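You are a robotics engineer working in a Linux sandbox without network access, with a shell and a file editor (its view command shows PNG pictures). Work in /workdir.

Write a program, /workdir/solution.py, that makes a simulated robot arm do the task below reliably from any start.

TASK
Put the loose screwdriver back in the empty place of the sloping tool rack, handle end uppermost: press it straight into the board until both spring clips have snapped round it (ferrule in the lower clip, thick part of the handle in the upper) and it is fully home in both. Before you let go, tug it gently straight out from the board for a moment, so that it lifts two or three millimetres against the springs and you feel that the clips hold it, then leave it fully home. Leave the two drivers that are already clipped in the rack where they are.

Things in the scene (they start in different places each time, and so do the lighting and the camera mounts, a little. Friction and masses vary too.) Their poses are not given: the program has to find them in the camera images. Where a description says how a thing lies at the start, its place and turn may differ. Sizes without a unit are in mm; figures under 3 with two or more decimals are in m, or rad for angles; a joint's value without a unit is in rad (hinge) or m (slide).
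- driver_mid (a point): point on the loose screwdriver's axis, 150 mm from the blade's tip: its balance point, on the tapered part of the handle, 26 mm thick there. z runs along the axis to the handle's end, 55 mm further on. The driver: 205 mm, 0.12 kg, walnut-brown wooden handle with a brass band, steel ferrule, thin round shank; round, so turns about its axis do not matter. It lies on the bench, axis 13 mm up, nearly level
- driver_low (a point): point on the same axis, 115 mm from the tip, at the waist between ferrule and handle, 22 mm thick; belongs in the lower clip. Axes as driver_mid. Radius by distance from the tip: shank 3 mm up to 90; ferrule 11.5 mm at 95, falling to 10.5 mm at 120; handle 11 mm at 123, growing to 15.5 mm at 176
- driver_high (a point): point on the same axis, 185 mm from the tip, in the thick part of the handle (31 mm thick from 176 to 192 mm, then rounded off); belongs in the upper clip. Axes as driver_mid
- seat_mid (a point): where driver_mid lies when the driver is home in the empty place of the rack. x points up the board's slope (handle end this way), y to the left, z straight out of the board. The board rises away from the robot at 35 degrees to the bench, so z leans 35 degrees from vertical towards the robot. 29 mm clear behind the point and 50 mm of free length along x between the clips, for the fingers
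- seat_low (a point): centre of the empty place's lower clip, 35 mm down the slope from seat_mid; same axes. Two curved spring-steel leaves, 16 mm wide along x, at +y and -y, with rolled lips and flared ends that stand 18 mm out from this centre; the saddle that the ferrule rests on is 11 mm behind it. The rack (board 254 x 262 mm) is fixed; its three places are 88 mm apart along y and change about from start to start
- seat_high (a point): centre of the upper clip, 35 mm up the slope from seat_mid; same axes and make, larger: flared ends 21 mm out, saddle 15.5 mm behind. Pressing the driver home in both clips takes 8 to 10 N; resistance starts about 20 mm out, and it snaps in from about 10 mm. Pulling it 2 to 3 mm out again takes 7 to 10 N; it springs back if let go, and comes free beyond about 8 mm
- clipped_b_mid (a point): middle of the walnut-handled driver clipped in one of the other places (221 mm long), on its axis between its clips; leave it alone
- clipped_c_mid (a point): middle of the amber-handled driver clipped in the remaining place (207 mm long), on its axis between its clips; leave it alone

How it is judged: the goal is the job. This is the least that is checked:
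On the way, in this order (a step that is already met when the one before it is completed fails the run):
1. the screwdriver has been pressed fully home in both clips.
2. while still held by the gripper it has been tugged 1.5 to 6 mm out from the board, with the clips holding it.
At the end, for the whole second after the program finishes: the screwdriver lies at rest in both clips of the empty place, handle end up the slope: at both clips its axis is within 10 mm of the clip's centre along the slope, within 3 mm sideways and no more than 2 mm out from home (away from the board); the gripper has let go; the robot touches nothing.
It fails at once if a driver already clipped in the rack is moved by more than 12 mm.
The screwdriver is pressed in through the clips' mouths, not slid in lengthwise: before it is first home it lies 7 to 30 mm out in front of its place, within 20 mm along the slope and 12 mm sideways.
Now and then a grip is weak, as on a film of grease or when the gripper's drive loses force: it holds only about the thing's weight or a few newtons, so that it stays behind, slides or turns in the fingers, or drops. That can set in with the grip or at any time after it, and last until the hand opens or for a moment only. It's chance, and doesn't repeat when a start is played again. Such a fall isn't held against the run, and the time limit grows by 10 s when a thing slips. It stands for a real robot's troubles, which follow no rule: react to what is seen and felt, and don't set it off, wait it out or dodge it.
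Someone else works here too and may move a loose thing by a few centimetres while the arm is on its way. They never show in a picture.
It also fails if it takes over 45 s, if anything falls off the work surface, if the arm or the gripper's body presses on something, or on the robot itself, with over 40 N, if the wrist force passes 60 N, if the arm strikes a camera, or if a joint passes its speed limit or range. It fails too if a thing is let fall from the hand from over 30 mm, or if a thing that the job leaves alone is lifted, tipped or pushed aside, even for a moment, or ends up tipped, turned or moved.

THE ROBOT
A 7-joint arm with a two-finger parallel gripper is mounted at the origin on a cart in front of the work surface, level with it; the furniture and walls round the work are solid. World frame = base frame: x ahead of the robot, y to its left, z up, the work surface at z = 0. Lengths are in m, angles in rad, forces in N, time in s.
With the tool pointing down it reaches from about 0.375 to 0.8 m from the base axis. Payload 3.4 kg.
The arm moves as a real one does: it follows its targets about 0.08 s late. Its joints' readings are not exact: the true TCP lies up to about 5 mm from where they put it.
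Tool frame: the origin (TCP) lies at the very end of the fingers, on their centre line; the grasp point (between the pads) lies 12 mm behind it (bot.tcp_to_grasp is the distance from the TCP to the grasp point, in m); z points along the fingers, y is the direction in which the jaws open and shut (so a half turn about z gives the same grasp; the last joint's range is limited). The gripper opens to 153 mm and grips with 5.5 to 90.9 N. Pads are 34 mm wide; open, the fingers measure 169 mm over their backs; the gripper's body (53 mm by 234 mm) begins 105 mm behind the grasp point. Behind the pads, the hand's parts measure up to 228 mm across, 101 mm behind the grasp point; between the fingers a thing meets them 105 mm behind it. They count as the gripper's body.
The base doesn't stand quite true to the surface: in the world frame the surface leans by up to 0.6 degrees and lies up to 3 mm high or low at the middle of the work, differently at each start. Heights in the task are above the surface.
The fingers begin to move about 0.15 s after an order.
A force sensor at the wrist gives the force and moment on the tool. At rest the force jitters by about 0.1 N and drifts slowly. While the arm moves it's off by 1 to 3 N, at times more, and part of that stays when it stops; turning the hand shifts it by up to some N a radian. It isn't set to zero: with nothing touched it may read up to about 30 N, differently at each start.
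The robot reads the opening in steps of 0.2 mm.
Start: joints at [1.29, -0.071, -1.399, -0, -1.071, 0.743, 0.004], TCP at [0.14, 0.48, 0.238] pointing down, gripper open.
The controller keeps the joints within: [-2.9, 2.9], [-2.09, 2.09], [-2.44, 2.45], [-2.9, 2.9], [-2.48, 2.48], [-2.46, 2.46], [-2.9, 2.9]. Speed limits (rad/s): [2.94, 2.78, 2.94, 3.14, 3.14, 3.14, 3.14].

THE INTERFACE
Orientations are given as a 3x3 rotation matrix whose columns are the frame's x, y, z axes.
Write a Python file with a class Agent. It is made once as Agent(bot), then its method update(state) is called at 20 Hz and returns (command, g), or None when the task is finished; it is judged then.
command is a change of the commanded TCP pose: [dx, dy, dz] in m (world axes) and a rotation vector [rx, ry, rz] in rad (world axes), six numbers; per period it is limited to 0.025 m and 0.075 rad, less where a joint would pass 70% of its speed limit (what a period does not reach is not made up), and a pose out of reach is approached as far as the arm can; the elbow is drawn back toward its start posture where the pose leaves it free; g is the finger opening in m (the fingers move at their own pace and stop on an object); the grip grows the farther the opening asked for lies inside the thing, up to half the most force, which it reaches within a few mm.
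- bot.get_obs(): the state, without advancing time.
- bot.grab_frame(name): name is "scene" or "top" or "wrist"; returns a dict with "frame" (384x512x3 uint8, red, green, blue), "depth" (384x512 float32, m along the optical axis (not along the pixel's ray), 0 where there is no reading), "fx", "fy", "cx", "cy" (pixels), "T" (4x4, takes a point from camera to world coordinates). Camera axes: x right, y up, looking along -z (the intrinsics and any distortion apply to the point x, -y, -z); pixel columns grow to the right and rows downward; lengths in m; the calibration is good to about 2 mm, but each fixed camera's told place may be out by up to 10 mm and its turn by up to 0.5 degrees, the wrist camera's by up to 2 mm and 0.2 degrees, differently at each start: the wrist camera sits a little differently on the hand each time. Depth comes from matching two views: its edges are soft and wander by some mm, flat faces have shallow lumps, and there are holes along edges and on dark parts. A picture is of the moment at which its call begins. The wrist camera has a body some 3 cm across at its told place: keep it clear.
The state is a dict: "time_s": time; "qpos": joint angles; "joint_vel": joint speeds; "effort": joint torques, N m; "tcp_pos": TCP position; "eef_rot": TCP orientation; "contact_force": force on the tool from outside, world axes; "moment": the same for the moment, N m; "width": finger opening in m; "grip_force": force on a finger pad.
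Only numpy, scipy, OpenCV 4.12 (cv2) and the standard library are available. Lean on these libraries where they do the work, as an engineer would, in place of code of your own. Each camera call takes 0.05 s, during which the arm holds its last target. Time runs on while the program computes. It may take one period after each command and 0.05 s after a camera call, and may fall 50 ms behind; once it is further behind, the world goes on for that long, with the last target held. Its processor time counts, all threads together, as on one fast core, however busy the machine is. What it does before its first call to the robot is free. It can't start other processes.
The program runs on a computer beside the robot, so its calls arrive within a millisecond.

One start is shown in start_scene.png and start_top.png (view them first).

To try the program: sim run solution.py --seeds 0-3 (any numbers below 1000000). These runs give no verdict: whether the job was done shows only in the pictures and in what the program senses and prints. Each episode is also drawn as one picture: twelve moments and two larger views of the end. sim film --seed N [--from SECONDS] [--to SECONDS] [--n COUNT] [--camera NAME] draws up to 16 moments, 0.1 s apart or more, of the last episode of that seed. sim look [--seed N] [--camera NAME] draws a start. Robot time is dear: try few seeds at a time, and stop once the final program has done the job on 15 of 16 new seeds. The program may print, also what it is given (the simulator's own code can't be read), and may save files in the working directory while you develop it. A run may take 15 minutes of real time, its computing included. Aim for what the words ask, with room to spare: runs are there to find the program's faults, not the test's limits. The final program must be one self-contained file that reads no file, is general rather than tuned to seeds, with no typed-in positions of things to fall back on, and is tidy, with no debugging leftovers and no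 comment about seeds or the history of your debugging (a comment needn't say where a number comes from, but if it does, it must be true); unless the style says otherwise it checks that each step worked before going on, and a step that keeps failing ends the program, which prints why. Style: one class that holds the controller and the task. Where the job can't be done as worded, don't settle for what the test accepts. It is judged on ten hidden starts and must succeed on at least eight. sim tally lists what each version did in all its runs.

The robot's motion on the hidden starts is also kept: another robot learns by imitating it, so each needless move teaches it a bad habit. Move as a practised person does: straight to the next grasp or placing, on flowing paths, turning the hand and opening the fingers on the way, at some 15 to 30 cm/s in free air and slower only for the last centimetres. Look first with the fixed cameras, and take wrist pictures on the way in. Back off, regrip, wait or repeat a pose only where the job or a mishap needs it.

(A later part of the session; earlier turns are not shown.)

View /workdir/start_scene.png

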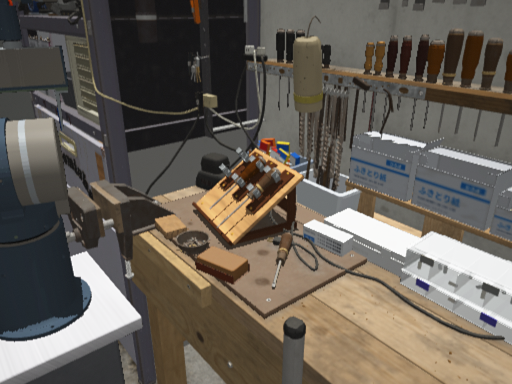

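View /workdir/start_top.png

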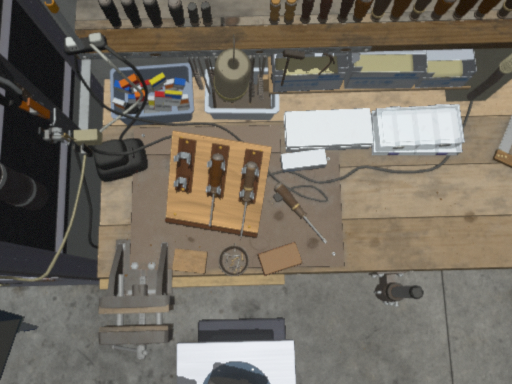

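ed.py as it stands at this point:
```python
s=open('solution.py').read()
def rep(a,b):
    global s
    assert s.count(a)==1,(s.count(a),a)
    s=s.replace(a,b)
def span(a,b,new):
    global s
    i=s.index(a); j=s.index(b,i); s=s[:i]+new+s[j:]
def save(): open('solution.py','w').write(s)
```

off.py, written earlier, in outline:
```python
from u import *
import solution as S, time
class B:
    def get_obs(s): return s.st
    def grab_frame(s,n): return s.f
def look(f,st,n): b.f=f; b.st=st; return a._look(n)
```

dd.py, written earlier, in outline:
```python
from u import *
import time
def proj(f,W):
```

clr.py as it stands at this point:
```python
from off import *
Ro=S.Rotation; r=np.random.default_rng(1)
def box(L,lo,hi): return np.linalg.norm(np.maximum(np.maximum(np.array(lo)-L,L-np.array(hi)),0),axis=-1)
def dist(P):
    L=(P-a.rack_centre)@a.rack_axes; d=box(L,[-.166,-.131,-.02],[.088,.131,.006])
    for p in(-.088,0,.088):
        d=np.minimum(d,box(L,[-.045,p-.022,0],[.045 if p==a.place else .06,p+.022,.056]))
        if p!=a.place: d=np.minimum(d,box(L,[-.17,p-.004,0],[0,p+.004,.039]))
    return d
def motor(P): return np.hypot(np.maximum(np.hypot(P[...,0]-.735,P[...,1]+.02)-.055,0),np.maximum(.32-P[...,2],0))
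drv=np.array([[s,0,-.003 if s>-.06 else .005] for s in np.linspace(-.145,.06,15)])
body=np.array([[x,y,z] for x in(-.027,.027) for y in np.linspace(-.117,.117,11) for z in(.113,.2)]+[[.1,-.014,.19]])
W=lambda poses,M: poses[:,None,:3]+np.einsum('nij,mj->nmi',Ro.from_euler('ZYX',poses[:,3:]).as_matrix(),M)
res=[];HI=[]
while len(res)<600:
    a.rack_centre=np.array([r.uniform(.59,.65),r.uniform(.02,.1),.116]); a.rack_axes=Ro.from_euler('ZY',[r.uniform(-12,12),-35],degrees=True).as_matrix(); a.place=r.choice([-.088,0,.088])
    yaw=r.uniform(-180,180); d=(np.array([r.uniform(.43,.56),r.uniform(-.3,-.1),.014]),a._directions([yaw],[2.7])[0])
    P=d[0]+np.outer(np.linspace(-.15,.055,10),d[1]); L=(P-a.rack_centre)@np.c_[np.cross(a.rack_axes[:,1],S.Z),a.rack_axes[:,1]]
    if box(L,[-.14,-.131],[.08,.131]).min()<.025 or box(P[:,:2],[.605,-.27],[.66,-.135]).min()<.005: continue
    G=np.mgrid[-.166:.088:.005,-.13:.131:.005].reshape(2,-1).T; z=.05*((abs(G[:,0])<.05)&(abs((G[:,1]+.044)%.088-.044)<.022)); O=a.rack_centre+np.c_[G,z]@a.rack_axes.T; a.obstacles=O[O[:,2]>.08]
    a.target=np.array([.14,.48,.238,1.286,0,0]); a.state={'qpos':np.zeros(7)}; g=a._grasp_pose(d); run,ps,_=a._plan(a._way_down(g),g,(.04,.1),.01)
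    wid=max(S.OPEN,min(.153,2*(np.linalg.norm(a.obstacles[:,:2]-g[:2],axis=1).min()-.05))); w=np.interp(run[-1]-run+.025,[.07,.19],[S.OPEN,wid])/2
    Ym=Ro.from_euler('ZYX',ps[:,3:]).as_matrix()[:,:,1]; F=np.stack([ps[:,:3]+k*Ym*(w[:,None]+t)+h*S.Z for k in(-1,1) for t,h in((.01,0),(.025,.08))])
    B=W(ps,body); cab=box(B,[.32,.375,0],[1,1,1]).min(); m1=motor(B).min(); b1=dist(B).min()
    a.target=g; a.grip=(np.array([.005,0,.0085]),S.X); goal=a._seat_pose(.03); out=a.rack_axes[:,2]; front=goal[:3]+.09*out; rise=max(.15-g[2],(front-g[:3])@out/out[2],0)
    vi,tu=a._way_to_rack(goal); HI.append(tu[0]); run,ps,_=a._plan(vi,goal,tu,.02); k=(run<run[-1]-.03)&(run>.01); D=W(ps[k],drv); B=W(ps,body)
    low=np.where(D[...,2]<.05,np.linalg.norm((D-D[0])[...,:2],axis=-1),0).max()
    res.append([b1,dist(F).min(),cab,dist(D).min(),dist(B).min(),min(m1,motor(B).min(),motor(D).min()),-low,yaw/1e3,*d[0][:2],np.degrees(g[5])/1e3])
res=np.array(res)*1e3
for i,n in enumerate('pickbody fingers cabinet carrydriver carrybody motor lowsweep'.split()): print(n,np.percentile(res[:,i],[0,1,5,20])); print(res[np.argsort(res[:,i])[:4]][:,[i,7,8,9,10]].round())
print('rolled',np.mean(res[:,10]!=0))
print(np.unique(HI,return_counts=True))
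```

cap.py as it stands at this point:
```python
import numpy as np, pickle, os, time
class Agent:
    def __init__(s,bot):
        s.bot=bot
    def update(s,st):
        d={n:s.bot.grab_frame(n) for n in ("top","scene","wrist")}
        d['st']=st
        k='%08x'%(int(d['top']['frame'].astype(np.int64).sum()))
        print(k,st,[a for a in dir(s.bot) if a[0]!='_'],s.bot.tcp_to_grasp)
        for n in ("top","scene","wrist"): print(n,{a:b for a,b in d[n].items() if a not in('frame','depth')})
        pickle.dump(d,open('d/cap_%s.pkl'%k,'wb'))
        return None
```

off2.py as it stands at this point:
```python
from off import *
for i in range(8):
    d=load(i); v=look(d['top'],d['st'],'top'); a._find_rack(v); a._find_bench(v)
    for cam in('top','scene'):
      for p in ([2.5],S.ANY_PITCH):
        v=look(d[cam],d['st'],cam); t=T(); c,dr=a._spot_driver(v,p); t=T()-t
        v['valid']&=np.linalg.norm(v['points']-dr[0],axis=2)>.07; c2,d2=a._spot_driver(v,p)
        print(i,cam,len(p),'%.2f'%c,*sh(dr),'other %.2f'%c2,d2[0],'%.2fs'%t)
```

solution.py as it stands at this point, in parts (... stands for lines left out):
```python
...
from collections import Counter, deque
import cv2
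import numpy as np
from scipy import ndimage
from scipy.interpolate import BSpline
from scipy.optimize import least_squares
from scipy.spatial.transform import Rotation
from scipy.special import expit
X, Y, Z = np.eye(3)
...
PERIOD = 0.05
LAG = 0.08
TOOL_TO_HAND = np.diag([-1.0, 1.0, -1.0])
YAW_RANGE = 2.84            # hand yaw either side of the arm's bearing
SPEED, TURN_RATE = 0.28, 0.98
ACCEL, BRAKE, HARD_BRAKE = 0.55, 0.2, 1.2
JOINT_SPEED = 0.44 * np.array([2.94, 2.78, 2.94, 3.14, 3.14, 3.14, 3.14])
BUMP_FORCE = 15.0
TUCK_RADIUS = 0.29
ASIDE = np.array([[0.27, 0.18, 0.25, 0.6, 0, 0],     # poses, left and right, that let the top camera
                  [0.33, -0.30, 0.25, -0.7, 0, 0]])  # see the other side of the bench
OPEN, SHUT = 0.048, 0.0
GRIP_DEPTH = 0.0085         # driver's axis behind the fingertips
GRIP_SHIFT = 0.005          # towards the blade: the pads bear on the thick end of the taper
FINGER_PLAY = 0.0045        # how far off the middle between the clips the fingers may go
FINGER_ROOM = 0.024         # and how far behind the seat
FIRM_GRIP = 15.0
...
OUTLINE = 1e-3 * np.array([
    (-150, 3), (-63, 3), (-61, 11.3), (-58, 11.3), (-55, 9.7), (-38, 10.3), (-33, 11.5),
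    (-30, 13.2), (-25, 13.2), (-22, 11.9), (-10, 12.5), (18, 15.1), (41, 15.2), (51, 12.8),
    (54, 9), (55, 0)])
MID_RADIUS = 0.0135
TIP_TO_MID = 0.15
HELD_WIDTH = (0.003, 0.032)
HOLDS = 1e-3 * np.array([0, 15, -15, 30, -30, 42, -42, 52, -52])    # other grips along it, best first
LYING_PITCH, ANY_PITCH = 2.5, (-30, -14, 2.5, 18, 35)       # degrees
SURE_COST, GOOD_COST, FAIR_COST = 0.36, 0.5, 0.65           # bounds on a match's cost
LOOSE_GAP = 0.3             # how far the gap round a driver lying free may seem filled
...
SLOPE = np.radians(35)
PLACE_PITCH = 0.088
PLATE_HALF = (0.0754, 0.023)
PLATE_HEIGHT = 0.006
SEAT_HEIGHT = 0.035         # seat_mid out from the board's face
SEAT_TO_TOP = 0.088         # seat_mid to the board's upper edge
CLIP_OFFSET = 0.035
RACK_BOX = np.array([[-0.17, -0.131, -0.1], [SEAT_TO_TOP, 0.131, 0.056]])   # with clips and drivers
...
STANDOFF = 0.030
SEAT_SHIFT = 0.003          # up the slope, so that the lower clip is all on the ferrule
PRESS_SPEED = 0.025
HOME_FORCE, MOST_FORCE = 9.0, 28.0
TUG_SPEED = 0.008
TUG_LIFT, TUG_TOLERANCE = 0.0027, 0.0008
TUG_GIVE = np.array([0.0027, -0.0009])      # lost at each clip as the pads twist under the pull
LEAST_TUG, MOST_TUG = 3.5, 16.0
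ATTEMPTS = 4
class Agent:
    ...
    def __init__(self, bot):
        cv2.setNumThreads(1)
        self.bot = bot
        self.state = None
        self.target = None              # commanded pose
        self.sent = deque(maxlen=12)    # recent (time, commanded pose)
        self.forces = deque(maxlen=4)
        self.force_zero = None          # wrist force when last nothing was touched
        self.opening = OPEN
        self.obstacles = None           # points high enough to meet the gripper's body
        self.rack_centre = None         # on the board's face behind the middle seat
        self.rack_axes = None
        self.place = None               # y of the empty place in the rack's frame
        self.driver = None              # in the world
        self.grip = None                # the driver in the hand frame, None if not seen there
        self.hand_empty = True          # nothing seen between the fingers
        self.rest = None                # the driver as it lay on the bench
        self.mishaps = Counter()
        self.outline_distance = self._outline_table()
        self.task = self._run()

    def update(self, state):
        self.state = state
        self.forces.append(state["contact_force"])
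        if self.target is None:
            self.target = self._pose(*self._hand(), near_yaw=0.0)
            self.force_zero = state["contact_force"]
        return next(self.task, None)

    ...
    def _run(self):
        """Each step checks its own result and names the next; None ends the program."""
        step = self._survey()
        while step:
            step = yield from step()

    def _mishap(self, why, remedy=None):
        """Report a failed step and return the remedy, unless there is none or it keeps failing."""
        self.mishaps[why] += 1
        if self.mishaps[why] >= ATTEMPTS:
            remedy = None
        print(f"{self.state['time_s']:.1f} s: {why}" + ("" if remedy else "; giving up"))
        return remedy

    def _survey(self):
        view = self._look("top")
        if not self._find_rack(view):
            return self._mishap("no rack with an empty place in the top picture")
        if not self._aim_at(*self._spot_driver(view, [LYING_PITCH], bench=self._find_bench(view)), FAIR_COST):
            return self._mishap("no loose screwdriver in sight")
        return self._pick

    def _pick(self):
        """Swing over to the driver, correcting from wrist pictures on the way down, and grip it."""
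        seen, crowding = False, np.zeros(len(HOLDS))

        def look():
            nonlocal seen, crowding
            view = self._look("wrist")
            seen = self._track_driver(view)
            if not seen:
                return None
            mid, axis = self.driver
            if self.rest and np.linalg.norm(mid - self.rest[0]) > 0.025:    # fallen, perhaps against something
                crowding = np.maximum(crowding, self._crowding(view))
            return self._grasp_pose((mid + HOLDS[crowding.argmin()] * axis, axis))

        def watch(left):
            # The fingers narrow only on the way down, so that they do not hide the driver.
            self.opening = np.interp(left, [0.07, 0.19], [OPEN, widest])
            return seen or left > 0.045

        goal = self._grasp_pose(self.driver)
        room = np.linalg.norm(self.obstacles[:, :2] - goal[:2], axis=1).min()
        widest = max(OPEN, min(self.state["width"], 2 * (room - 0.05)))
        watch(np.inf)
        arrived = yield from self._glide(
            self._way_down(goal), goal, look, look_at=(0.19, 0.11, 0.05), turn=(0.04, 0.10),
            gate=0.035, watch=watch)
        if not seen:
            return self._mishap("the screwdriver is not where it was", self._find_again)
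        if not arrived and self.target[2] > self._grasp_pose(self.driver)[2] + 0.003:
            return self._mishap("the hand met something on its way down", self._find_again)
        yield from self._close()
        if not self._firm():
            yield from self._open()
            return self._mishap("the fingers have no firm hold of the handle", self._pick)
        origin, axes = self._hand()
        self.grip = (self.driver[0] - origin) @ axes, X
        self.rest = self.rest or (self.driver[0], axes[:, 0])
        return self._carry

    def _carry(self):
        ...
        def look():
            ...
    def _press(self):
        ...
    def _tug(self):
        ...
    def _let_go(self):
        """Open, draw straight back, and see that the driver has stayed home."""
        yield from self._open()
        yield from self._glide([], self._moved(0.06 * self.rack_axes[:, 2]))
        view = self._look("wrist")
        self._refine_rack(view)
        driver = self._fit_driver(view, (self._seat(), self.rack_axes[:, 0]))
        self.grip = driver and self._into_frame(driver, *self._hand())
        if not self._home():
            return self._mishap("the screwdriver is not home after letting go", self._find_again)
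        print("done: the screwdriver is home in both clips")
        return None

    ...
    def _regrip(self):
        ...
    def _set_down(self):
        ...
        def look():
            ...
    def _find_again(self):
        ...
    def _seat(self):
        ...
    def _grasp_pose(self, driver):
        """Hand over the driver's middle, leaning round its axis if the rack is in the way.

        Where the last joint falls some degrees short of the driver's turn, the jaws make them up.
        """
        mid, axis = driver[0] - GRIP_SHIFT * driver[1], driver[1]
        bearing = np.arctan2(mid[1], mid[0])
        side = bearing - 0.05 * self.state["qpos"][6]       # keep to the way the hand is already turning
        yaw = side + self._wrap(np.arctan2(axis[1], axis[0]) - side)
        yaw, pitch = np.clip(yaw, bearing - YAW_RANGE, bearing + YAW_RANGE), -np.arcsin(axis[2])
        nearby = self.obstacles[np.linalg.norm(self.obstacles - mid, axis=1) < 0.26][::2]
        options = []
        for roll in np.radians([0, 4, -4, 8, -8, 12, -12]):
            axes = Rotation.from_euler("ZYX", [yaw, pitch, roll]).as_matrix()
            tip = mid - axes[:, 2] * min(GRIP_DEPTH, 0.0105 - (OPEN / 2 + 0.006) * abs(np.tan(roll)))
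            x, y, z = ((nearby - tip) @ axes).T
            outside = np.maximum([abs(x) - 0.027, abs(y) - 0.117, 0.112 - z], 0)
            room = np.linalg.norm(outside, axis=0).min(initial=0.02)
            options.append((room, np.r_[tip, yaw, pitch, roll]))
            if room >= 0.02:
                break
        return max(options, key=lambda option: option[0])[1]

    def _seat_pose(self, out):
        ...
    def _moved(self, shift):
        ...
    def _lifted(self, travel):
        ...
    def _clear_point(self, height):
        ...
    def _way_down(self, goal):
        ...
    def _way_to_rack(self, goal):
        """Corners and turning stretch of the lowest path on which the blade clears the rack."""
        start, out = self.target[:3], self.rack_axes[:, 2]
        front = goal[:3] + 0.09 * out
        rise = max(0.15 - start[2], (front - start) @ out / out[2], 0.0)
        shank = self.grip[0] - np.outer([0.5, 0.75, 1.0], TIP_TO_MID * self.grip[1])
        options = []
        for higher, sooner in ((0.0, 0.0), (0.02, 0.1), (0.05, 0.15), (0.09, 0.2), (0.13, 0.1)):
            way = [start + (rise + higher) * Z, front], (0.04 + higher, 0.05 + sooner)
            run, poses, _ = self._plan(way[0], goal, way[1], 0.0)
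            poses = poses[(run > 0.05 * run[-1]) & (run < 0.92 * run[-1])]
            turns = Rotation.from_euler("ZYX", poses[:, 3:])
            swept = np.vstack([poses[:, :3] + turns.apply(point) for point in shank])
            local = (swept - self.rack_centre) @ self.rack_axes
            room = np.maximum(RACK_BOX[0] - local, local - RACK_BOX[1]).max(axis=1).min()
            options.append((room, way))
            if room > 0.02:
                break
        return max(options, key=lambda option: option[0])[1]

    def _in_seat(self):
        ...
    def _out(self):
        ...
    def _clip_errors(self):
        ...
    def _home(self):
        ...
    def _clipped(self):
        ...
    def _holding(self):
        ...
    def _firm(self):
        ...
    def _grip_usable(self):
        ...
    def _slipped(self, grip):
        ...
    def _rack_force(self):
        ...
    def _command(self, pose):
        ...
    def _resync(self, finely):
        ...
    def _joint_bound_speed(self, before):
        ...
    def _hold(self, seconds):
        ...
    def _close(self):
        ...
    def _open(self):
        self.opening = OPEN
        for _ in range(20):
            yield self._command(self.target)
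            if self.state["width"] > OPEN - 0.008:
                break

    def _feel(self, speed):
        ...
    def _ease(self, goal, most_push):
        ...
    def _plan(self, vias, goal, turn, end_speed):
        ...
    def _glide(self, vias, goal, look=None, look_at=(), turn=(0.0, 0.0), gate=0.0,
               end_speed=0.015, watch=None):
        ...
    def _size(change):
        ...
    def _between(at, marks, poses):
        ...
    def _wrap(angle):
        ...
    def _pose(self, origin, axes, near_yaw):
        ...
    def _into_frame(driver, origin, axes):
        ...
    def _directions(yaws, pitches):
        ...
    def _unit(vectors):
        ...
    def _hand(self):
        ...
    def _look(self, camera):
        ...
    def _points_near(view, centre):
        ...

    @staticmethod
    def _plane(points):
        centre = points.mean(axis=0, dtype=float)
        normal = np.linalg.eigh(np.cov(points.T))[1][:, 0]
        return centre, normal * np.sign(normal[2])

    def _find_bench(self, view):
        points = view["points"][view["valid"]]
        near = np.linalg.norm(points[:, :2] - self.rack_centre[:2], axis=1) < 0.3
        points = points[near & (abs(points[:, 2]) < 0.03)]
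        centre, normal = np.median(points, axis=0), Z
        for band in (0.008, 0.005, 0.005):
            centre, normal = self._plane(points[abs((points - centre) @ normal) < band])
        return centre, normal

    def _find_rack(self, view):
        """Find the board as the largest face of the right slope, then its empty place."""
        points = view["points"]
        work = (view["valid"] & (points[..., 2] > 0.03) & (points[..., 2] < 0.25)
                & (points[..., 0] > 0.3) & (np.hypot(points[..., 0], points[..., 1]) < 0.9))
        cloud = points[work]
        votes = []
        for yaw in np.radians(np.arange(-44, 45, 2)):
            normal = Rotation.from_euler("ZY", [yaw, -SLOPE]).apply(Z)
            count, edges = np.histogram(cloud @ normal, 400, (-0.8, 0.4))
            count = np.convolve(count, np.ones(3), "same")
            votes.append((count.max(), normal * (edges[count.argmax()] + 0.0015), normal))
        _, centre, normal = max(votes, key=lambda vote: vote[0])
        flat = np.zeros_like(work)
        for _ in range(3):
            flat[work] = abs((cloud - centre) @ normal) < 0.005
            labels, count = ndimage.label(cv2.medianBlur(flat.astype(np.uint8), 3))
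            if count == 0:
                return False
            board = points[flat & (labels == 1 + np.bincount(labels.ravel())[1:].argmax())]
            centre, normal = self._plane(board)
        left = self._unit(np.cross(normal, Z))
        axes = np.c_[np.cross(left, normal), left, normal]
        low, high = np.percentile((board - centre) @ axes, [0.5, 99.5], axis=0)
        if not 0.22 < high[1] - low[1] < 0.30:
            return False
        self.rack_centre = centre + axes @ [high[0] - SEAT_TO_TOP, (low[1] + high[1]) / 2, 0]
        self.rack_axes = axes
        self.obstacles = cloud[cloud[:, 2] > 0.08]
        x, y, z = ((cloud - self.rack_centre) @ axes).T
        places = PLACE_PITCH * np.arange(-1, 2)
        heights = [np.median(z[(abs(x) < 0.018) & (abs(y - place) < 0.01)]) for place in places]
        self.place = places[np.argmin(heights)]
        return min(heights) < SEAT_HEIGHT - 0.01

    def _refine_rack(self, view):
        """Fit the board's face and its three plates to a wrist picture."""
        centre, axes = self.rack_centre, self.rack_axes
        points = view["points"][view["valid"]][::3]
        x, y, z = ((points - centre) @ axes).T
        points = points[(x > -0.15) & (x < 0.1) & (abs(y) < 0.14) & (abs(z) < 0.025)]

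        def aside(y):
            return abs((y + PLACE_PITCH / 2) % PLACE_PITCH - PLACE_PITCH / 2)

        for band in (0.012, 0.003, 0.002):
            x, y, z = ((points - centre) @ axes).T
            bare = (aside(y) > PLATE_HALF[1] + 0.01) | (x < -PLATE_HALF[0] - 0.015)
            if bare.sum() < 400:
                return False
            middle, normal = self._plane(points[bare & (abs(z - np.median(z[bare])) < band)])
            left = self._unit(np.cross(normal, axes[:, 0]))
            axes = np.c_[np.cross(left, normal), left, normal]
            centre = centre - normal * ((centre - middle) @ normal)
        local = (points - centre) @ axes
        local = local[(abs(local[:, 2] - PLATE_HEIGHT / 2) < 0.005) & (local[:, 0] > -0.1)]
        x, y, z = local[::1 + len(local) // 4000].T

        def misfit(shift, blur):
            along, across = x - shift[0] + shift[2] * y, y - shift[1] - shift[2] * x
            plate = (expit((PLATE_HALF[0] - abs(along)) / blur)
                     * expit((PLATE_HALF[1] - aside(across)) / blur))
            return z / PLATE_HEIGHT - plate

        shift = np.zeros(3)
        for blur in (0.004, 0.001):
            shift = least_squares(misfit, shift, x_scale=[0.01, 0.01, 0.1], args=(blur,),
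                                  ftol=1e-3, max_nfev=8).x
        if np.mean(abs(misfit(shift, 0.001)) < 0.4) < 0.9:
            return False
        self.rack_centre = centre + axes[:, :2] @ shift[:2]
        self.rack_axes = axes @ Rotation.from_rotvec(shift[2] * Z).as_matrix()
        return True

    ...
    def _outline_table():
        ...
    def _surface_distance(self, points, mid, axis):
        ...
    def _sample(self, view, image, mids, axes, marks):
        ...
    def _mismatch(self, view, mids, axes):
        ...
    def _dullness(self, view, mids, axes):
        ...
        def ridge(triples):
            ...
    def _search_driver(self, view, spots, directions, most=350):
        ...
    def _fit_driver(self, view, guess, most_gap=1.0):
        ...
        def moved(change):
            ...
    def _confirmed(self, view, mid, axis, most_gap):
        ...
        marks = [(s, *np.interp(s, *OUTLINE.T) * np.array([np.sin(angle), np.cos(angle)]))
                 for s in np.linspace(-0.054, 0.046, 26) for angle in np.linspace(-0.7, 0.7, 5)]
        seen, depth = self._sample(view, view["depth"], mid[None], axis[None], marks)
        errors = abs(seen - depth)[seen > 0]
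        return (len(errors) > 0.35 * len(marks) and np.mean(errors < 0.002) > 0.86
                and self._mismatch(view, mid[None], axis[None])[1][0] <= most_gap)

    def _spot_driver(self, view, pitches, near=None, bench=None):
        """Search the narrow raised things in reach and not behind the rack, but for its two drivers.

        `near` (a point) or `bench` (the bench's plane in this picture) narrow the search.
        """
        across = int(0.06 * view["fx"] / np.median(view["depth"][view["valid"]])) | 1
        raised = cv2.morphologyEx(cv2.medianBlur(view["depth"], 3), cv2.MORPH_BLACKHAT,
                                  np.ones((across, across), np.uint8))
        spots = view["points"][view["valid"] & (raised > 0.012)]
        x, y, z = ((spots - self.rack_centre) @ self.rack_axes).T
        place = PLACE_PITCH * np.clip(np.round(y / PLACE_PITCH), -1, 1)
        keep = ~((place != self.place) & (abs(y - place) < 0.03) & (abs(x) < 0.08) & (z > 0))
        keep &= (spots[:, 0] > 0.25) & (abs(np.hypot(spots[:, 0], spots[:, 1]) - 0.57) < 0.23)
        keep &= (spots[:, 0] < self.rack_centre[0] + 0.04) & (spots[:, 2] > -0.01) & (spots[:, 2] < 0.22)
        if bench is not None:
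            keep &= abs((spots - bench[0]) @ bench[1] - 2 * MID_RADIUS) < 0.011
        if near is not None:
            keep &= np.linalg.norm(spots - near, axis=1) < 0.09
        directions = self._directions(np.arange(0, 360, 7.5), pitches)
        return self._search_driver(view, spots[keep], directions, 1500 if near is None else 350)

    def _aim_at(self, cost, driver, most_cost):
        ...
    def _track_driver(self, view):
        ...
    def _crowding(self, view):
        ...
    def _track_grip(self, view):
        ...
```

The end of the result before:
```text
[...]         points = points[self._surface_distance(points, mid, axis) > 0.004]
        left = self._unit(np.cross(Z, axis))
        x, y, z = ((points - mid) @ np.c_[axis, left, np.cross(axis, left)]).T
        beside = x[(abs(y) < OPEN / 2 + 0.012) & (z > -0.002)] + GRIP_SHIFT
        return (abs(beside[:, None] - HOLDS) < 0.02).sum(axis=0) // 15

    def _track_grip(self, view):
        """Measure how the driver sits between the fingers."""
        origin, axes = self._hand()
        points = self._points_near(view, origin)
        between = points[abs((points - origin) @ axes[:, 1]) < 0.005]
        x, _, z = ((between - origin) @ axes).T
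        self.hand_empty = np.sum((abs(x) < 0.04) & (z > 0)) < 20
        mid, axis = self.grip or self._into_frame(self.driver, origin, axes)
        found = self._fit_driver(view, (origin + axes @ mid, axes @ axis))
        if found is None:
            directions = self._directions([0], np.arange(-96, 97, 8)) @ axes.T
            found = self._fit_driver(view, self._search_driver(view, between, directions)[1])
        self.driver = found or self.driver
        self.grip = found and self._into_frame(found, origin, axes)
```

```bash
cd /workdir; cat > e16.py <<'E'
from ed import *
rep("poses[(run > 0.05 * run[-1]) & (run < 0.92 * run[-1])]","poses[(run > min(0.07, run[-1] / 2)) & (run < 0.92 * run[-1])]")
rep("            if room > 0.02:\n","            if room > 0.012:\n")
rep("""            outside = np.maximum([abs(x) - 0.027, abs(y) - 0.117, 0.112 - z], 0)
            room = np.linalg.norm(outside, axis=0).min(initial=0.02)
""","""            room = np.max([abs(x) - 0.027, abs(y) - 0.117, 0.112 - z], axis=0).min(initial=0.02)
""")
rep('''        print("done: the screwdriver is home in both clips")
''','''        print("let go; home in both clips to {:.1f} mm along, {:.1f} mm sideways and {:.1f} mm out"
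              .format(*1e3 * abs(self._clip_errors()).max(axis=0)))
''')
save()
E
python3 e16.py; sed -i 's/uniform(-180,180)/uniform(-120,155)/' clr.py; OMP_NUM_THREADS=1 python3 clr.py | grep -v '^ *\['; sim run solution.py --seeds 100-107
```

```text
pickbody [ 0.   11.52 21.42 44.74]
fingers [ 0.07  8.86 33.07 65.37]
cabinet [45.47 45.93 46.47 47.72]
carrydriver [22.92 25.46 27.12 27.12]
carrybody [ 0.   11.41 21.27 44.7 ]
motor [ 37.87  64.67  81.44 100.22]
lowsweep [-7.2  -6.39 -5.12 -3.34]
rolled 0.07166666666666667
(array([0.04, 0.06, 0.09, 0.13, 0.17]), array([592,   2,   2,   1,   3]))
seed 100: ran (13.37 s, 0.12 s of it while the program computed)
  peaks (forces smoothed over 0.04 s; joint_speed as a share of its limit): {'wrist_N': 15.07, 'joint_speed': 0.64}
  printed:
    tugged 3.4 and 2.4 mm out; the clips held with 6.5 N
    let go; home in both clips to 1.4 mm along, 0.1 mm sideways and 0.5 mm out
seed 101: ran (13.96 s, 0.11 s of it while the program computed)
  peaks (forces smoothed over 0.04 s; joint_speed as a share of its limit): {'wrist_N': 16.85, 'joint_speed': 0.55}
  printed:
    tugged 3.5 and 2.1 mm out; the clips held with 8.6 N
    let go; home in both clips to 3.4 mm along, 0.4 mm sideways and 0.6 mm out
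seed 102: ran (15.07 s, 0.12 s of it while the program computed)
  peaks (forces smoothed over 0.04 s; joint_speed as a share of its limit): {'wrist_N': 17.13, 'joint_speed': 0.6}; upsets: ['driver was moved 26 mm at 3.3 s']
  printed:
    tugged 3.3 and 2.1 mm out; the clips held with 7.3 N
    let go; home in both clips to 2.5 mm along, 0.2 mm sideways and 0.5 mm out
seed 103: ran (1.41 s, 0.06 s of it while the program computed)
  peaks (forces smoothed over 0.04 s; joint_speed as a share of its limit): {'wrist_N': 0.02, 'joint_speed': 0.0}
  printed:
    0.0 s: no loose screwdriver in sight; giving up
seed 104: ran (13.89 s, 0.09 s of it while the program computed)
  peaks (forces smoothed over 0.04 s; joint_speed as a share of its limit): {'wrist_N': 14.59, 'joint_speed': 0.62}
  printed:
    tugged 2.8 and 2.6 mm out; the clips held with 7.3 N
    let go; home in both clips to 1.6 mm along, 0.1 mm sideways and 0.5 mm out
seed 105: ran (14.85 s)
  peaks (forces smoothed over 0.04 s; joint_speed as a share of its limit): {'wrist_N': 14.5, 'joint_speed': 0.52}; upsets: ['driver was moved 29 mm at 3.2 s']
  printed:
    tugged 3.3 and 2.1 mm out; the clips held with 6.8 N
    let go; home in both clips to 2.9 mm along, 0.2 mm sideways and 0.4 mm out
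seed 106: ran (13.55 s, 0.05 s of it while the program computed)
  peaks (forces smoothed over 0.04 s; joint_speed as a share of its limit): {'wrist_N': 15.9, 'joint_speed': 0.62}
  printed:
    tugged 2.1 and 2.7 mm out; the clips held with 8.3 N
    let go; home in both clips to 2.2 mm along, 0.2 mm sideways and 0.6 mm out
seed 107: ran (15.96 s, 0.11 s of it while the program computed)
  peaks (forces smoothed over 0.04 s; joint_speed as a share of its limit): {'wrist_N': 14.91, 'joint_speed': 0.36}
  printed:
    tugged 2.5 and 2.7 mm out; the clips held with 7.5 N
    let go; home in both clips to 2.2 mm along, 0.3 mm sideways and 0.3 mm out
seed 100 drawn, picture: /workdir/pics/film_61_100.png
seed 101 drawn, picture: /workdir/pics/film_61_101.png
seed 102 drawn, picture: /workdir/pics/film_61_102.png
seed 104 drawn, picture: /workdir/pics/film_61_104.png
seed 105 drawn, picture: /workdir/pics/film_61_105.png
seed 106 drawn, picture: /workdir/pics/film_61_106.png
seed 107 drawn, picture: /workdir/pics/film_61_107.png
8 run
```

```bash
cd /workdir; cat > cap.py <<'E'
import numpy as np, pickle
class Agent:
    def __init__(s,bot): s.bot=bot
    def update(s,st):
        d={n:s.bot.grab_frame(n) for n in ("top","scene")}; d['st']=st
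        k='%08x'%(int(d['top']['frame'].astype(np.int64).sum())); print('KEY',k); pickle.dump(d,open('d/cap_%s.pkl'%k,'wb'))
E
(sim run cap.py --seeds 103; sim run cap.py --seeds 30-49) | awk '/^seed [0-9]+:/{s=$2; sub(":","",s)} /KEY/{print "mv d/cap_"$2".pkl d/s"s".pkl"}' | sh
cat > off4.py <<'E'
from off import *
from dd import proj
import glob
o=[]
for fn in sorted(glob.glob('d/s*.pkl'))+sorted(glob.glob('d/r??.pkl')):
    d=pickle.load(open(fn,'rb')); f,st=(d['top'],d['st']) if '/s' in fn else (d[1][0],d[1][0]['st'])
    v=look(f,st,'top'); ok=a._find_rack(v); B_=a._find_bench(v); c,dr=a._spot_driver(v,[2.5],bench=B_)
    x=np.ravel(a._mismatch(v,dr[0][None],dr[1][None])),a._dullness(v,dr[0][None],dr[1][None])
    v['valid']&=np.linalg.norm(v['points']-dr[0],axis=2)>.07; c2,d2=a._spot_driver(v,[2.5],bench=B_)
    print(fn,ok,a.place,'%.2f'%c,*x,*sh(dr),'other %.2f'%c2,'room %.3f'%np.linalg.norm(a.obstacles[:,:2]-dr[0][:2],axis=1).min())
    if c>.28 or '103' in fn:
        im=f['frame'][...,::-1].copy(); u,w=proj(f,dr[0]); cv2.circle(im,(int(u),int(w)),1,(0,255,0)); o+=[up(i[110:290,190:400],3) for i in (im,hm(f,-.02,.06))]
cv2.imwrite('a.png',grid(o,2))
E
OMP_NUM_THREADS=1 python3 off4.py
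```

View /workdir/a.png

```text
d/s0.pkl True 0.0 0.17 [0.12 0.05] [0.] [ 530.75 -100.83   14.13] [57.45  3.81] other 0.80 room 0.092
d/s1.pkl True 0.088 0.11 [0.11 0.  ] [0.01] [ 489.58 -225.8     9.61] [-98.06   1.27] other 0.74 room 0.215
d/s103.pkl True 0.088 0.81 [0.28 0.14] [0.65] [ 358.08 -155.17   13.88] [29.45 -0.55] other 0.91 room 0.210
d/s2.pkl True 0.0 0.09 [0.09 0.  ] [0.] [ 501.1  -153.92   16.44] [35.86  4.71] other 0.85 room 0.093
d/s3.pkl True -0.088 0.09 [0.07 0.01] [0.02] [ 521.   -295.57   13.63] [-11.88   2.85] other 0.74 room 0.197
d/s30.pkl True 0.088 0.28 [0.16 0.  ] [0.19] [ 414.97 -261.73   -0.97] [8.98 2.84] other 0.72 room 0.242
d/s31.pkl True -0.088 0.13 [0.06 0.  ] [0.11] [ 503.26 -141.68   19.14] [-164.83    2.57] other 0.88 room 0.096
d/s32.pkl True 0.0 0.10 [0.1 0. ] [0.] [ 556.88 -270.19   16.14] [-7.88  3.61] other 0.85 room 0.170
d/s33.pkl True -0.088 0.05 [0.05 0.  ] [0.] [ 492.42 -218.6    19.47] [28.08  2.85] other 0.80 room 0.156
d/s34.pkl True 0.0 0.05 [0.05 0.  ] [0.] [ 592.1  -226.23   11.69] [-75.04   1.81] other 0.86 room 0.163
d/s35.pkl True 0.088 0.10 [0.1 0. ] [0.] [ 518.66 -210.81   18.5 ] [-1.44 -2.09] other 0.82 room 0.100
d/s36.pkl True -0.088 0.14 [0.14 0.01] [0.] [ 427.57 -252.06   14.25] [41.35  2.55] other 0.83 room 0.166
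d/s37.pkl False -0.088 0.06 [0.06 0.  ] [0.] [ 420.78 -226.61   12.93] [-6.05  4.47] other 0.80 room 0.149
d/s38.pkl True 0.088 0.08 [0.06 0.02] [0.] [ 532.26 -220.7    15.83] [-0.28  6.41] other 0.84 room 0.119
d/s39.pkl True 0.0 0.17 [0.05 0.  ] [0.19] [ 504.08 -224.35   17.43] [114.62   4.24] other 0.82 room 0.188
d/s4.pkl True 0.088 0.12 [0.05 0.01] [0.09] [ 529.94 -197.84    6.28] [119.15   3.17] other 0.87 room 0.104
d/s40.pkl True 0.0 0.05 [0.05 0.  ] [0.] [ 503.43 -246.07    2.85] [-2.87  3.8 ] other 0.87 room 0.195
d/s41.pkl True -0.088 0.04 [0.04 0.  ] [0.01] [ 419.31 -259.09   23.84] [-162.17   -1.11] other 0.79 room 0.241
d/s42.pkl True 0.088 0.08 [0.07 0.  ] [0.01] [ 470.98 -185.85   24.84] [98.14  1.04] other 0.85 room 0.155
d/s43.pkl True 0.088 0.07 [0.06 0.  ] [0.] [ 477.77 -286.69   22.07] [-9.38 -2.6 ] other 0.87 room 0.221
d/s44.pkl True -0.088 0.17 [0.13 0.03] [0.] [ 553.68 -180.66    3.54] [45.39  5.67] other 0.76 room 0.080
d/s45.pkl True 0.088 0.07 [0.07 0.  ] [0.] [ 522.5  -293.07   19.25] [-9.96  2.2 ] other 0.76 room 0.192
d/s46.pkl True 0.088 0.22 [0.2 0. ] [0.04] [ 516.78 -288.14   12.54] [-10.48   1.61] other 0.85 room 0.204
d/s47.pkl True 0.088 0.08 [0.08 0.  ] [0.] [ 521.   -191.96   21.6 ] [-52.11  -0.16] other 0.81 room 0.145
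d/s48.pkl True 0.088 0.10 [0.1 0. ] [0.01] [ 468.23 -227.18    8.31] [63.64  1.69] other 0.83 room 0.157
d/s49.pkl True 0.0 0.06 [0.06 0.  ] [0.] [ 554.36 -154.12   12.66] [93.46  1.69] other 0.75 room 0.085
d/s5.pkl True 0.0 0.17 [0.11 0.  ] [0.12] [ 503.15 -235.11    8.71] [100.8    2.74] other 0.84 room 0.207
d/s6.pkl True 0.0 0.07 [0.07 0.  ] [0.] [ 525.18 -296.19   18.79] [-8.47  5.1 ] other 0.82 room 0.189
d/s7.pkl True -0.088 0.27 [0.18 0.  ] [0.14] [ 537.75 -240.71   15.38] [-101.08    0.31] other 0.87 room 0.185
d/r10.pkl True 0.0 0.10 [0.1 0. ] [0.01] [ 514.93 -199.06   14.35] [-72.57   3.57] other 0.79 room 0.186
d/r11.pkl True -0.088 0.08 [0.06 0.02] [0.] [ 429.91 -233.62    8.82] [-103.46    2.34] other 0.76 room 0.195
d/r12.pkl True 0.088 0.08 [0.04 0.  ] [0.06] [ 495.41 -115.78    5.61] [95.37 -0.56] other 0.83 room 0.091
d/r13.pkl True 0.088 0.24 [0.05 0.  ] [0.32] [ 525.32 -252.08   21.81] [95.09  4.56] other 0.82 room 0.196
d/r14.pkl True 0.0 0.11 [0.11 0.  ] [0.] [ 438.12 -256.68    6.56] [12.15  1.73] other 0.71 room 0.194
d/r15.pkl True 0.0 0.09 [0.09 0.  ] [0.] [ 435.83 -200.24   12.35] [61.31  4.67] other 0.73 room 0.210
d/r16.pkl True 0.088 0.14 [0.14 0.  ] [0.] [ 456.   -247.35   21.71] [-78.41   4.13] other 0.83 room 0.177
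d/r17.pkl True -0.088 0.14 [0.12 0.  ] [0.03] [ 465.91 -247.97    5.26] [46.43  0.11] other 0.86 room 0.219
d/r18.pkl True -0.088 0.15 [0.07 0.02] [0.11] [ 477.58 -205.27    0.45] [78.29  5.21] other 0.84 room 0.198
d/r19.pkl True 0.088 0.13 [0.13 0.  ] [0.01] [ 520.62 -242.71    1.51] [1.86 2.64] other 0.85 room 0.227
d/r20.pkl True 0.0 0.06 [0.06 0.  ] [0.01] [ 464.95 -196.8    23.28] [114.84   3.93] other 0.80 room 0.135
d/r21.pkl True -0.088 0.08 [0.06 0.  ] [0.03] [ 452.75 -258.98   24.11] [4.76 7.64] other 0.78 room 0.207
d/r22.pkl True 0.0 0.16 [0.09 0.07] [0.] [ 517.49 -182.49   16.78] [40.78  4.97] other 0.81 room 0.095
d/r23.pkl True -0.088 0.19 [0.07 0.  ] [0.19] [ 537.73 -217.8    17.41] [111.4   -1.18] other 0.80 room 0.173
d/r24.pkl True 0.088 0.13 [0.13 0.  ] [0.] [545.08 -93.58   0.82] [80.89  7.03] other 0.72 room 0.078
```

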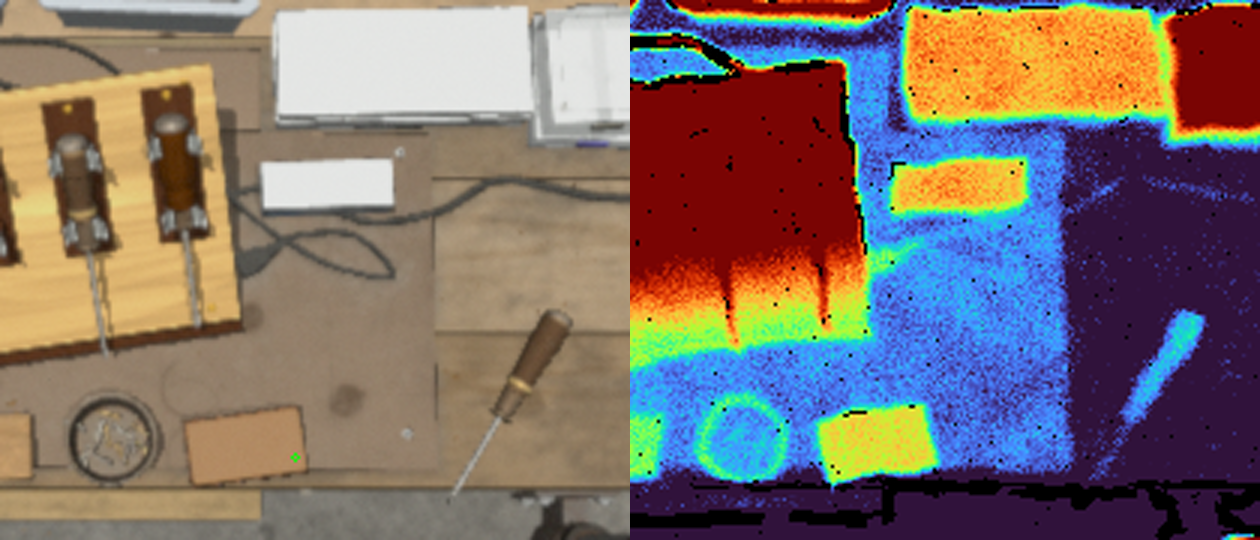

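```bash
cd /workdir; cat > e17.py <<'E'
from ed import *
span("    def _find_bench","    def _find_rack","")
rep("bench=self._find_bench(view))","highest=0.055)")
rep("near=None, bench=None)","near=None, highest=0.22)")
rep('''but for its two drivers.

        `near` (a point) or `bench` (the bench's plane in this picture) narrow the search.
        """''','''but for its two drivers."""''')
rep("(spots[:, 2] > -0.01) & (spots[:, 2] < 0.22)","(spots[:, 2] > -0.03) & (spots[:, 2] < highest)")
span("        if bench is not None:","        if near is not None","")
rep("self.obstacles = cloud[cloud[:, 2] > 0.08]",'self.obstacles = points[low & (points[..., 2] > 0.08) & (points[..., 0] > 0.2)]')
span('        work = (view["valid"]',"        cloud = points",'''        low = view["valid"] & (points[..., 2] < 0.25) & (np.hypot(points[..., 0], points[..., 1]) < 0.9)
        work = low & (points[..., 2] > 0.03) & (points[..., 0] > 0.3)
''')
span("        low, high = np.perc","        self.rack_axes = axes\n",'''        least, most = np.percentile((board - centre) @ axes, [0.5, 99.5], axis=0)
        if not 0.22 < most[1] - least[1] < 0.30:
            return False
        self.rack_centre = centre + axes @ [most[0] - SEAT_TO_TOP, (least[1] + most[1]) / 2, 0]
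''')
save()
E
python3 e17.py; cat > off5.py <<'E'
from off import *
import sys,glob
def tr(fr,ev,arg):
    if fr.f_code.co_name=='_find_rack' and ev=='return': L.update(fr.f_locals)
L={}
for fn in sorted(glob.glob('d/s*.pkl')):
    d=pickle.load(open(fn,'rb')); v=look(d['top'],d['st'],'top'); sys.setprofile(tr); ok=a._find_rack(v); sys.setprofile(None)
    print(fn,ok,(L['most']-L['least'])*1e3,np.degrees(np.arccos(L['normal'][2])).round(1),np.array(L.pop('heights',[0]))*1e3,a.rack_centre*1e3)
    if '37' in fn: cv2.imwrite('a.png',grid([up(x[80:260,100:320],3) for x in(d['top']['frame'][...,::-1],hm(d['top']),np.dstack([L['flat']*255]*3).astype('u1'))],3))
E
python3 off5.py
```

View /workdir/a.png

```text
d/s0.pkl True [237.25 244.94   9.76] 35.3 [45.62  5.15 40.52] [647.55  86.99 117.07]
d/s1.pkl True [227.44 250.6    9.88] 35.0 [41.99 46.32  5.9 ] [597.27 104.02 110.88]
d/s103.pkl True [217.54 246.69   9.98] 36.1 [46.78 42.95  7.03] [600.    43.3  107.16]
d/s2.pkl True [242.51 241.39   9.91] 35.7 [40.94  2.67 47.07] [599.23  42.3  121.45]
d/s3.pkl True [230.34 248.29   9.89] 35.8 [ 5.   44.34 46.22] [620.07  42.36 114.71]
d/s30.pkl True [206.63 249.9    9.79] 35.4 [47.19 41.93  5.66] [612.37  38.19 100.25]
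d/s31.pkl True [244.6  248.32   9.79] 36.0 [ 6.72 41.78 47.03] [613.01  63.56 122.52]
d/s32.pkl True [234.85 244.47   9.76] 35.5 [42.46  5.25 42.55] [596.87  99.33 117.  ]
d/s33.pkl True [236.21 246.2    9.81] 34.9 [ 5.6  41.43 48.37] [604.66  39.95 116.89]
d/s34.pkl True [225.2  244.76   9.77] 35.4 [47.02  3.33 42.57] [592.63  62.8  111.78]
d/s35.pkl True [242.   249.23   9.86] 35.3 [47.42 41.2   4.43] [614.42   1.66 119.17]
d/s36.pkl True [234.   246.07   9.74] 34.7 [ 5.35 46.3  40.98] [579.49   8.39 114.37]
d/s37.pkl False [229.68 202.64   9.84] 35.0 [0.] [579.49   8.39 114.37]
d/s38.pkl True [231.46 249.66  10.07] 36.2 [42.2  42.37  5.31] [599.42  20.78 115.82]
d/s39.pkl True [239.71 246.2    9.75] 35.3 [42.16  6.85 50.57] [624.34  74.19 118.09]
d/s4.pkl True [218.72 249.57   9.76] 34.6 [45.2  45.34  8.57] [596.18  22.12 104.32]
d/s40.pkl True [211.69 247.24   9.71] 34.6 [46.    2.65 37.42] [620.5   58.02 101.03]
d/s41.pkl True [243.62 241.24   9.99] 34.9 [ 7.65 45.29 35.33] [599.68  66.63 119.5 ]
d/s42.pkl True [249.93 241.32   9.75] 35.4 [44.68 42.75  6.25] [607.36  70.85 125.51]
d/s43.pkl True [248.62 241.14   9.78] 35.2 [45.79 40.53  4.99] [604.9   48.43 123.64]
d/s44.pkl True [214.1  248.55  10.12] 36.1 [ 6.48 42.31 47.11] [601.45  17.24 104.92]
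d/s45.pkl True [239.19 248.81   9.85] 35.2 [43.11 46.36  5.48] [604.86  24.6  118.14]
d/s46.pkl True [225.1  242.58   9.9 ] 35.4 [48.19 45.07  4.76] [605.21  73.05 111.07]
d/s47.pkl True [246.51 247.     9.81] 35.2 [44.29 45.81  6.67] [629.34  61.7  121.12]
d/s48.pkl True [222.63 243.26   9.75] 35.0 [42.18 42.38  3.71] [590.59  33.1  108.68]
d/s49.pkl True [232.04 243.66   9.76] 35.3 [44.93  3.1  44.95] [609.22  51.28 114.89]
d/s5.pkl True [225.83 239.81   9.75] 35.3 [43.88  7.9  40.24] [627.34  72.75 110.57]
d/s6.pkl True [237.48 242.29   9.81] 35.0 [46.05  5.67 43.56] [598.17  53.22 116.68]
d/s7.pkl True [235.66 239.87   9.77] 35.9 [ 5.85 44.41 42.71] [616.39  58.59 117.87]
```

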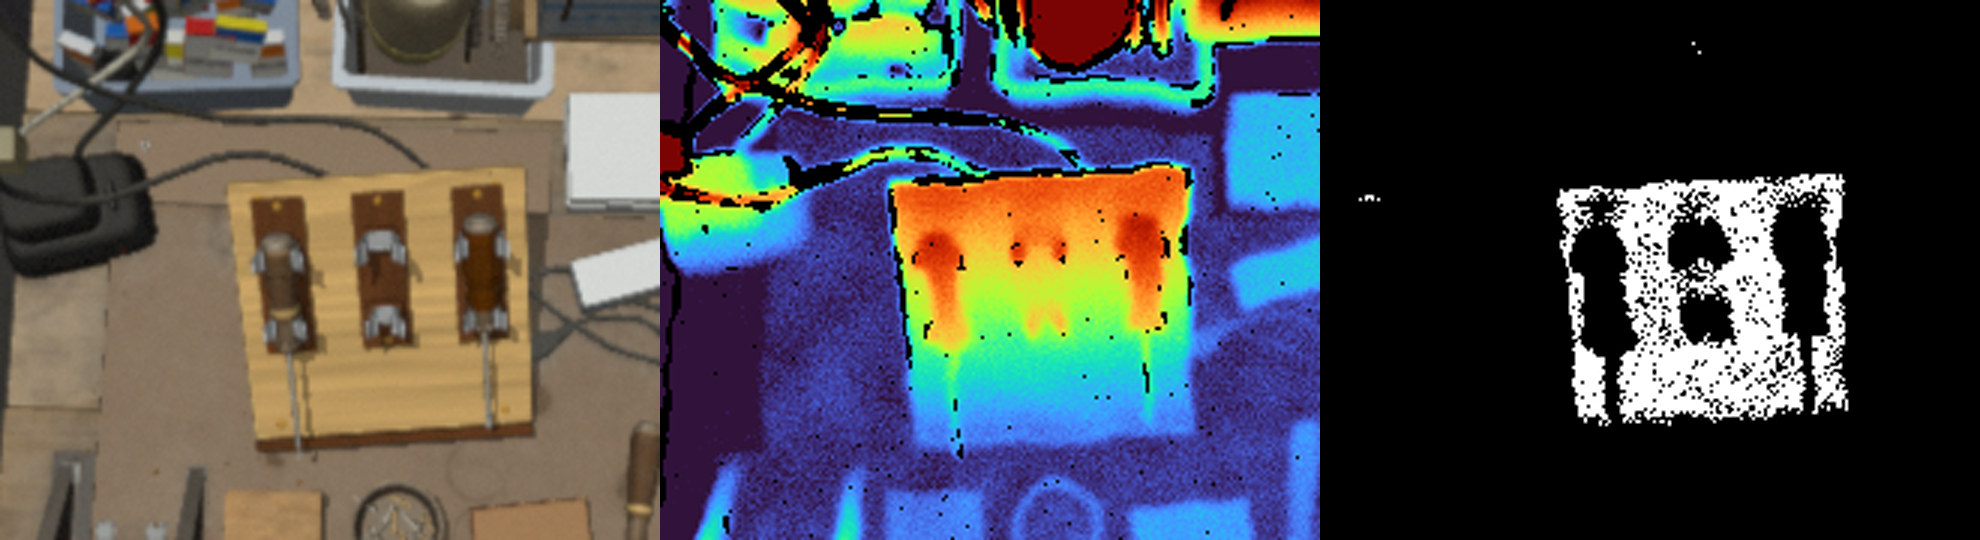

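```bash
cd /workdir; cat > e18.py <<'E'
from ed import *
rep("            labels, count = ndimage.label(cv2.medianBlur(flat.astype(np.uint8), 3))\n","            patches = cv2.medianBlur(flat.astype(np.uint8), 3)\n            labels, count = ndimage.label(cv2.morphologyEx(patches, cv2.MORPH_CLOSE, np.ones((11, 11))))\n")
rep("step = self._survey()","step = self._survey")
span("    def _survey(self):","    def _pick(self)",'''    def _survey(self):
        """Find the rack, its empty place and the loose driver with the top camera."""
        yield self._command(self.target)
        view = self._look("top")
        if not self._find_rack(view):
            return self._mishap("no rack with an empty place in the top picture", self._survey)
        if not self._aim_at(*self._spot_driver(view, [LYING_PITCH], highest=0.055), FAIR_COST):
            return self._mishap("no loose screwdriver in the top picture", self._survey)
        return self._pick

''')
rep("        self.opening = OPEN\n        self.obstacles","        self.opening = None             # commanded finger opening\n        self.obstacles")
rep('''            self.force_zero = state["contact_force"]\n        return next''','''            self.force_zero, self.opening = state["contact_force"], state["width"]\n        return next''')
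save()
E
python3 e18.py; export OMP_NUM_THREADS=1; python3 off5.py | awk '{printf "%s %s %s; ", $1,$2,$4}'; sed -i 's/ B_=a._find_bench(v);//; s/bench=B_/highest=.055/g' off4.py; echo; python3 off4.py | sed 's/\[.*\]//' | sort -k4 | awk '{printf "%s %s %s/%s; ", $1,$2,$4,$6}'
cat > off6.py <<'E'
from off import *
import glob
r=np.random.default_rng(0); Ro=S.Rotation; out=[]
for fn in sorted(glob.glob('d/r1?.pkl')):
    log,fr=pickle.load(open(fn,'rb')); a._find_rack(look(fr[0],fr[0]['st'],'top')); V=[look(f,f['st'],'wrist') for f in [f for f in fr if 'carry' in str(f['ph'])][-3:]]
    for v in V: a._refine_rack(v)
    c,R=a.rack_centre,a.rack_axes
    for k in range(25):
        e=a._unit(r.normal(size=3))*.025; a.rack_centre=c+R@e; a.rack_axes=Ro.from_rotvec(r.normal(size=3)*.018).as_matrix()@R
        ok=[a._refine_rack(v) for v in V]; err=(a.rack_centre-c)@R*1e3; out.append(np.linalg.norm(err))
        if out[-1]>1: print(fn,e*1e3,ok,err)
print(np.percentile(out,[50,95,100]))
E
echo; python3 off6.py
```

```text
d/s0.pkl True 247.35; d/s1.pkl True 250.53; d/s103.pkl True 247.19; d/s2.pkl True 247.54; d/s3.pkl True 248.68; d/s30.pkl True 248.89; d/s31.pkl True 254.19; d/s32.pkl True 252.57; d/s33.pkl True 252.54; d/s34.pkl True 246.86; d/s35.pkl True 250.3; d/s36.pkl True 250.33; d/s37.pkl True 248.3; d/s38.pkl True 249.79; d/s39.pkl True 250.34; d/s4.pkl True 249.88; d/s40.pkl True 249.37; d/s41.pkl True 246.78; d/s42.pkl True 248.74; d/s43.pkl True 247.9; d/s44.pkl True 250.76; d/s45.pkl True 249.58; d/s46.pkl True 249.45; d/s47.pkl True 247.73; d/s48.pkl True 248.67; d/s49.pkl True 249.22; d/s5.pkl True 246.04; d/s6.pkl True 250.09; d/s7.pkl True 249.63; 
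d/s41.pkl True 0.04/0.77; d/s49.pkl True 0.05/0.73; d/s43.pkl True 0.05/0.84; d/s45.pkl True 0.06/0.76; d/s40.pkl True 0.06/0.80; d/s34.pkl True 0.06/0.83; d/r20.pkl True 0.07/0.67; d/r15.pkl True 0.07/0.71; d/s47.pkl True 0.07/0.72; d/r10.pkl True 0.08/0.71; d/s38.pkl True 0.08/0.85; d/s2.pkl True 0.09/0.67; d/r11.pkl True 0.09/0.70; d/s33.pkl True 0.09/0.71; d/s103.pkl True 0.09/0.71; d/s42.pkl True 0.09/0.77; d/r21.pkl True 0.09/0.78; d/r12.pkl True 0.09/0.83; d/s37.pkl True 0.09/0.84; d/s3.pkl True 0.10/0.69; d/s35.pkl True 0.10/0.70; d/s48.pkl True 0.10/0.75; d/s32.pkl True 0.10/0.75; d/s6.pkl True 0.11/0.68; d/r14.pkl True 0.11/0.71; d/r19.pkl True 0.11/0.71; d/s1.pkl True 0.11/0.79; d/r16.pkl True 0.12/0.72; d/s4.pkl True 0.12/0.80; d/s31.pkl True 0.12/0.82; d/r17.pkl True 0.13/0.76; d/s36.pkl True 0.14/0.80; d/r24.pkl True 0.15/0.72; d/r22.pkl True 0.15/0.74; d/s0.pkl True 0.15/0.82; d/r18.pkl True 0.16/0.81; d/s39.pkl True 0.17/0.77; d/s5.pkl True 0.18/0.65; d/s44.pkl True 0.18/0.69; d/s46.pkl True 0.21/0.76; d/r23.pkl True 0.21/0.79; d/r13.pkl True 0.24/0.75; d/s30.pkl True 0.25/0.69; d/s7.pkl True 0.31/0.71; 
d/r11.pkl [-3.67 24.53 -3.12] [False, False, True] [-31.22  29.15   5.54]
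d/r12.pkl [ -5.66 -24.26   2.13] [False, False, False] [ -5.66 -24.26   2.13]
d/r15.pkl [ 5.82 24.22  2.08] [False, False, False] [ 5.82 24.22  2.08]
d/r16.pkl [ -2.67 -22.38  10.83] [False, False, False] [ -2.67 -22.38  10.83]
d/r16.pkl [ -4.18 -23.95  -5.82] [False, False, False] [ -4.18 -23.95  -5.82]
d/r16.pkl [  1.49 -24.3    5.69] [False, False, False] [  1.49 -24.3    5.69]
d/r17.pkl [ 1.65 24.9  -1.49] [False, False, True] [-39.73  24.06   5.48]
d/r17.pkl [ 5.79 23.71  5.41] [False, False, False] [ 5.79 23.71  5.41]
d/r19.pkl [ -2.73 -24.8    1.59] [False, False, False] [ -2.73 -24.8    1.59]
[ 0.    0.13 46.77]
```

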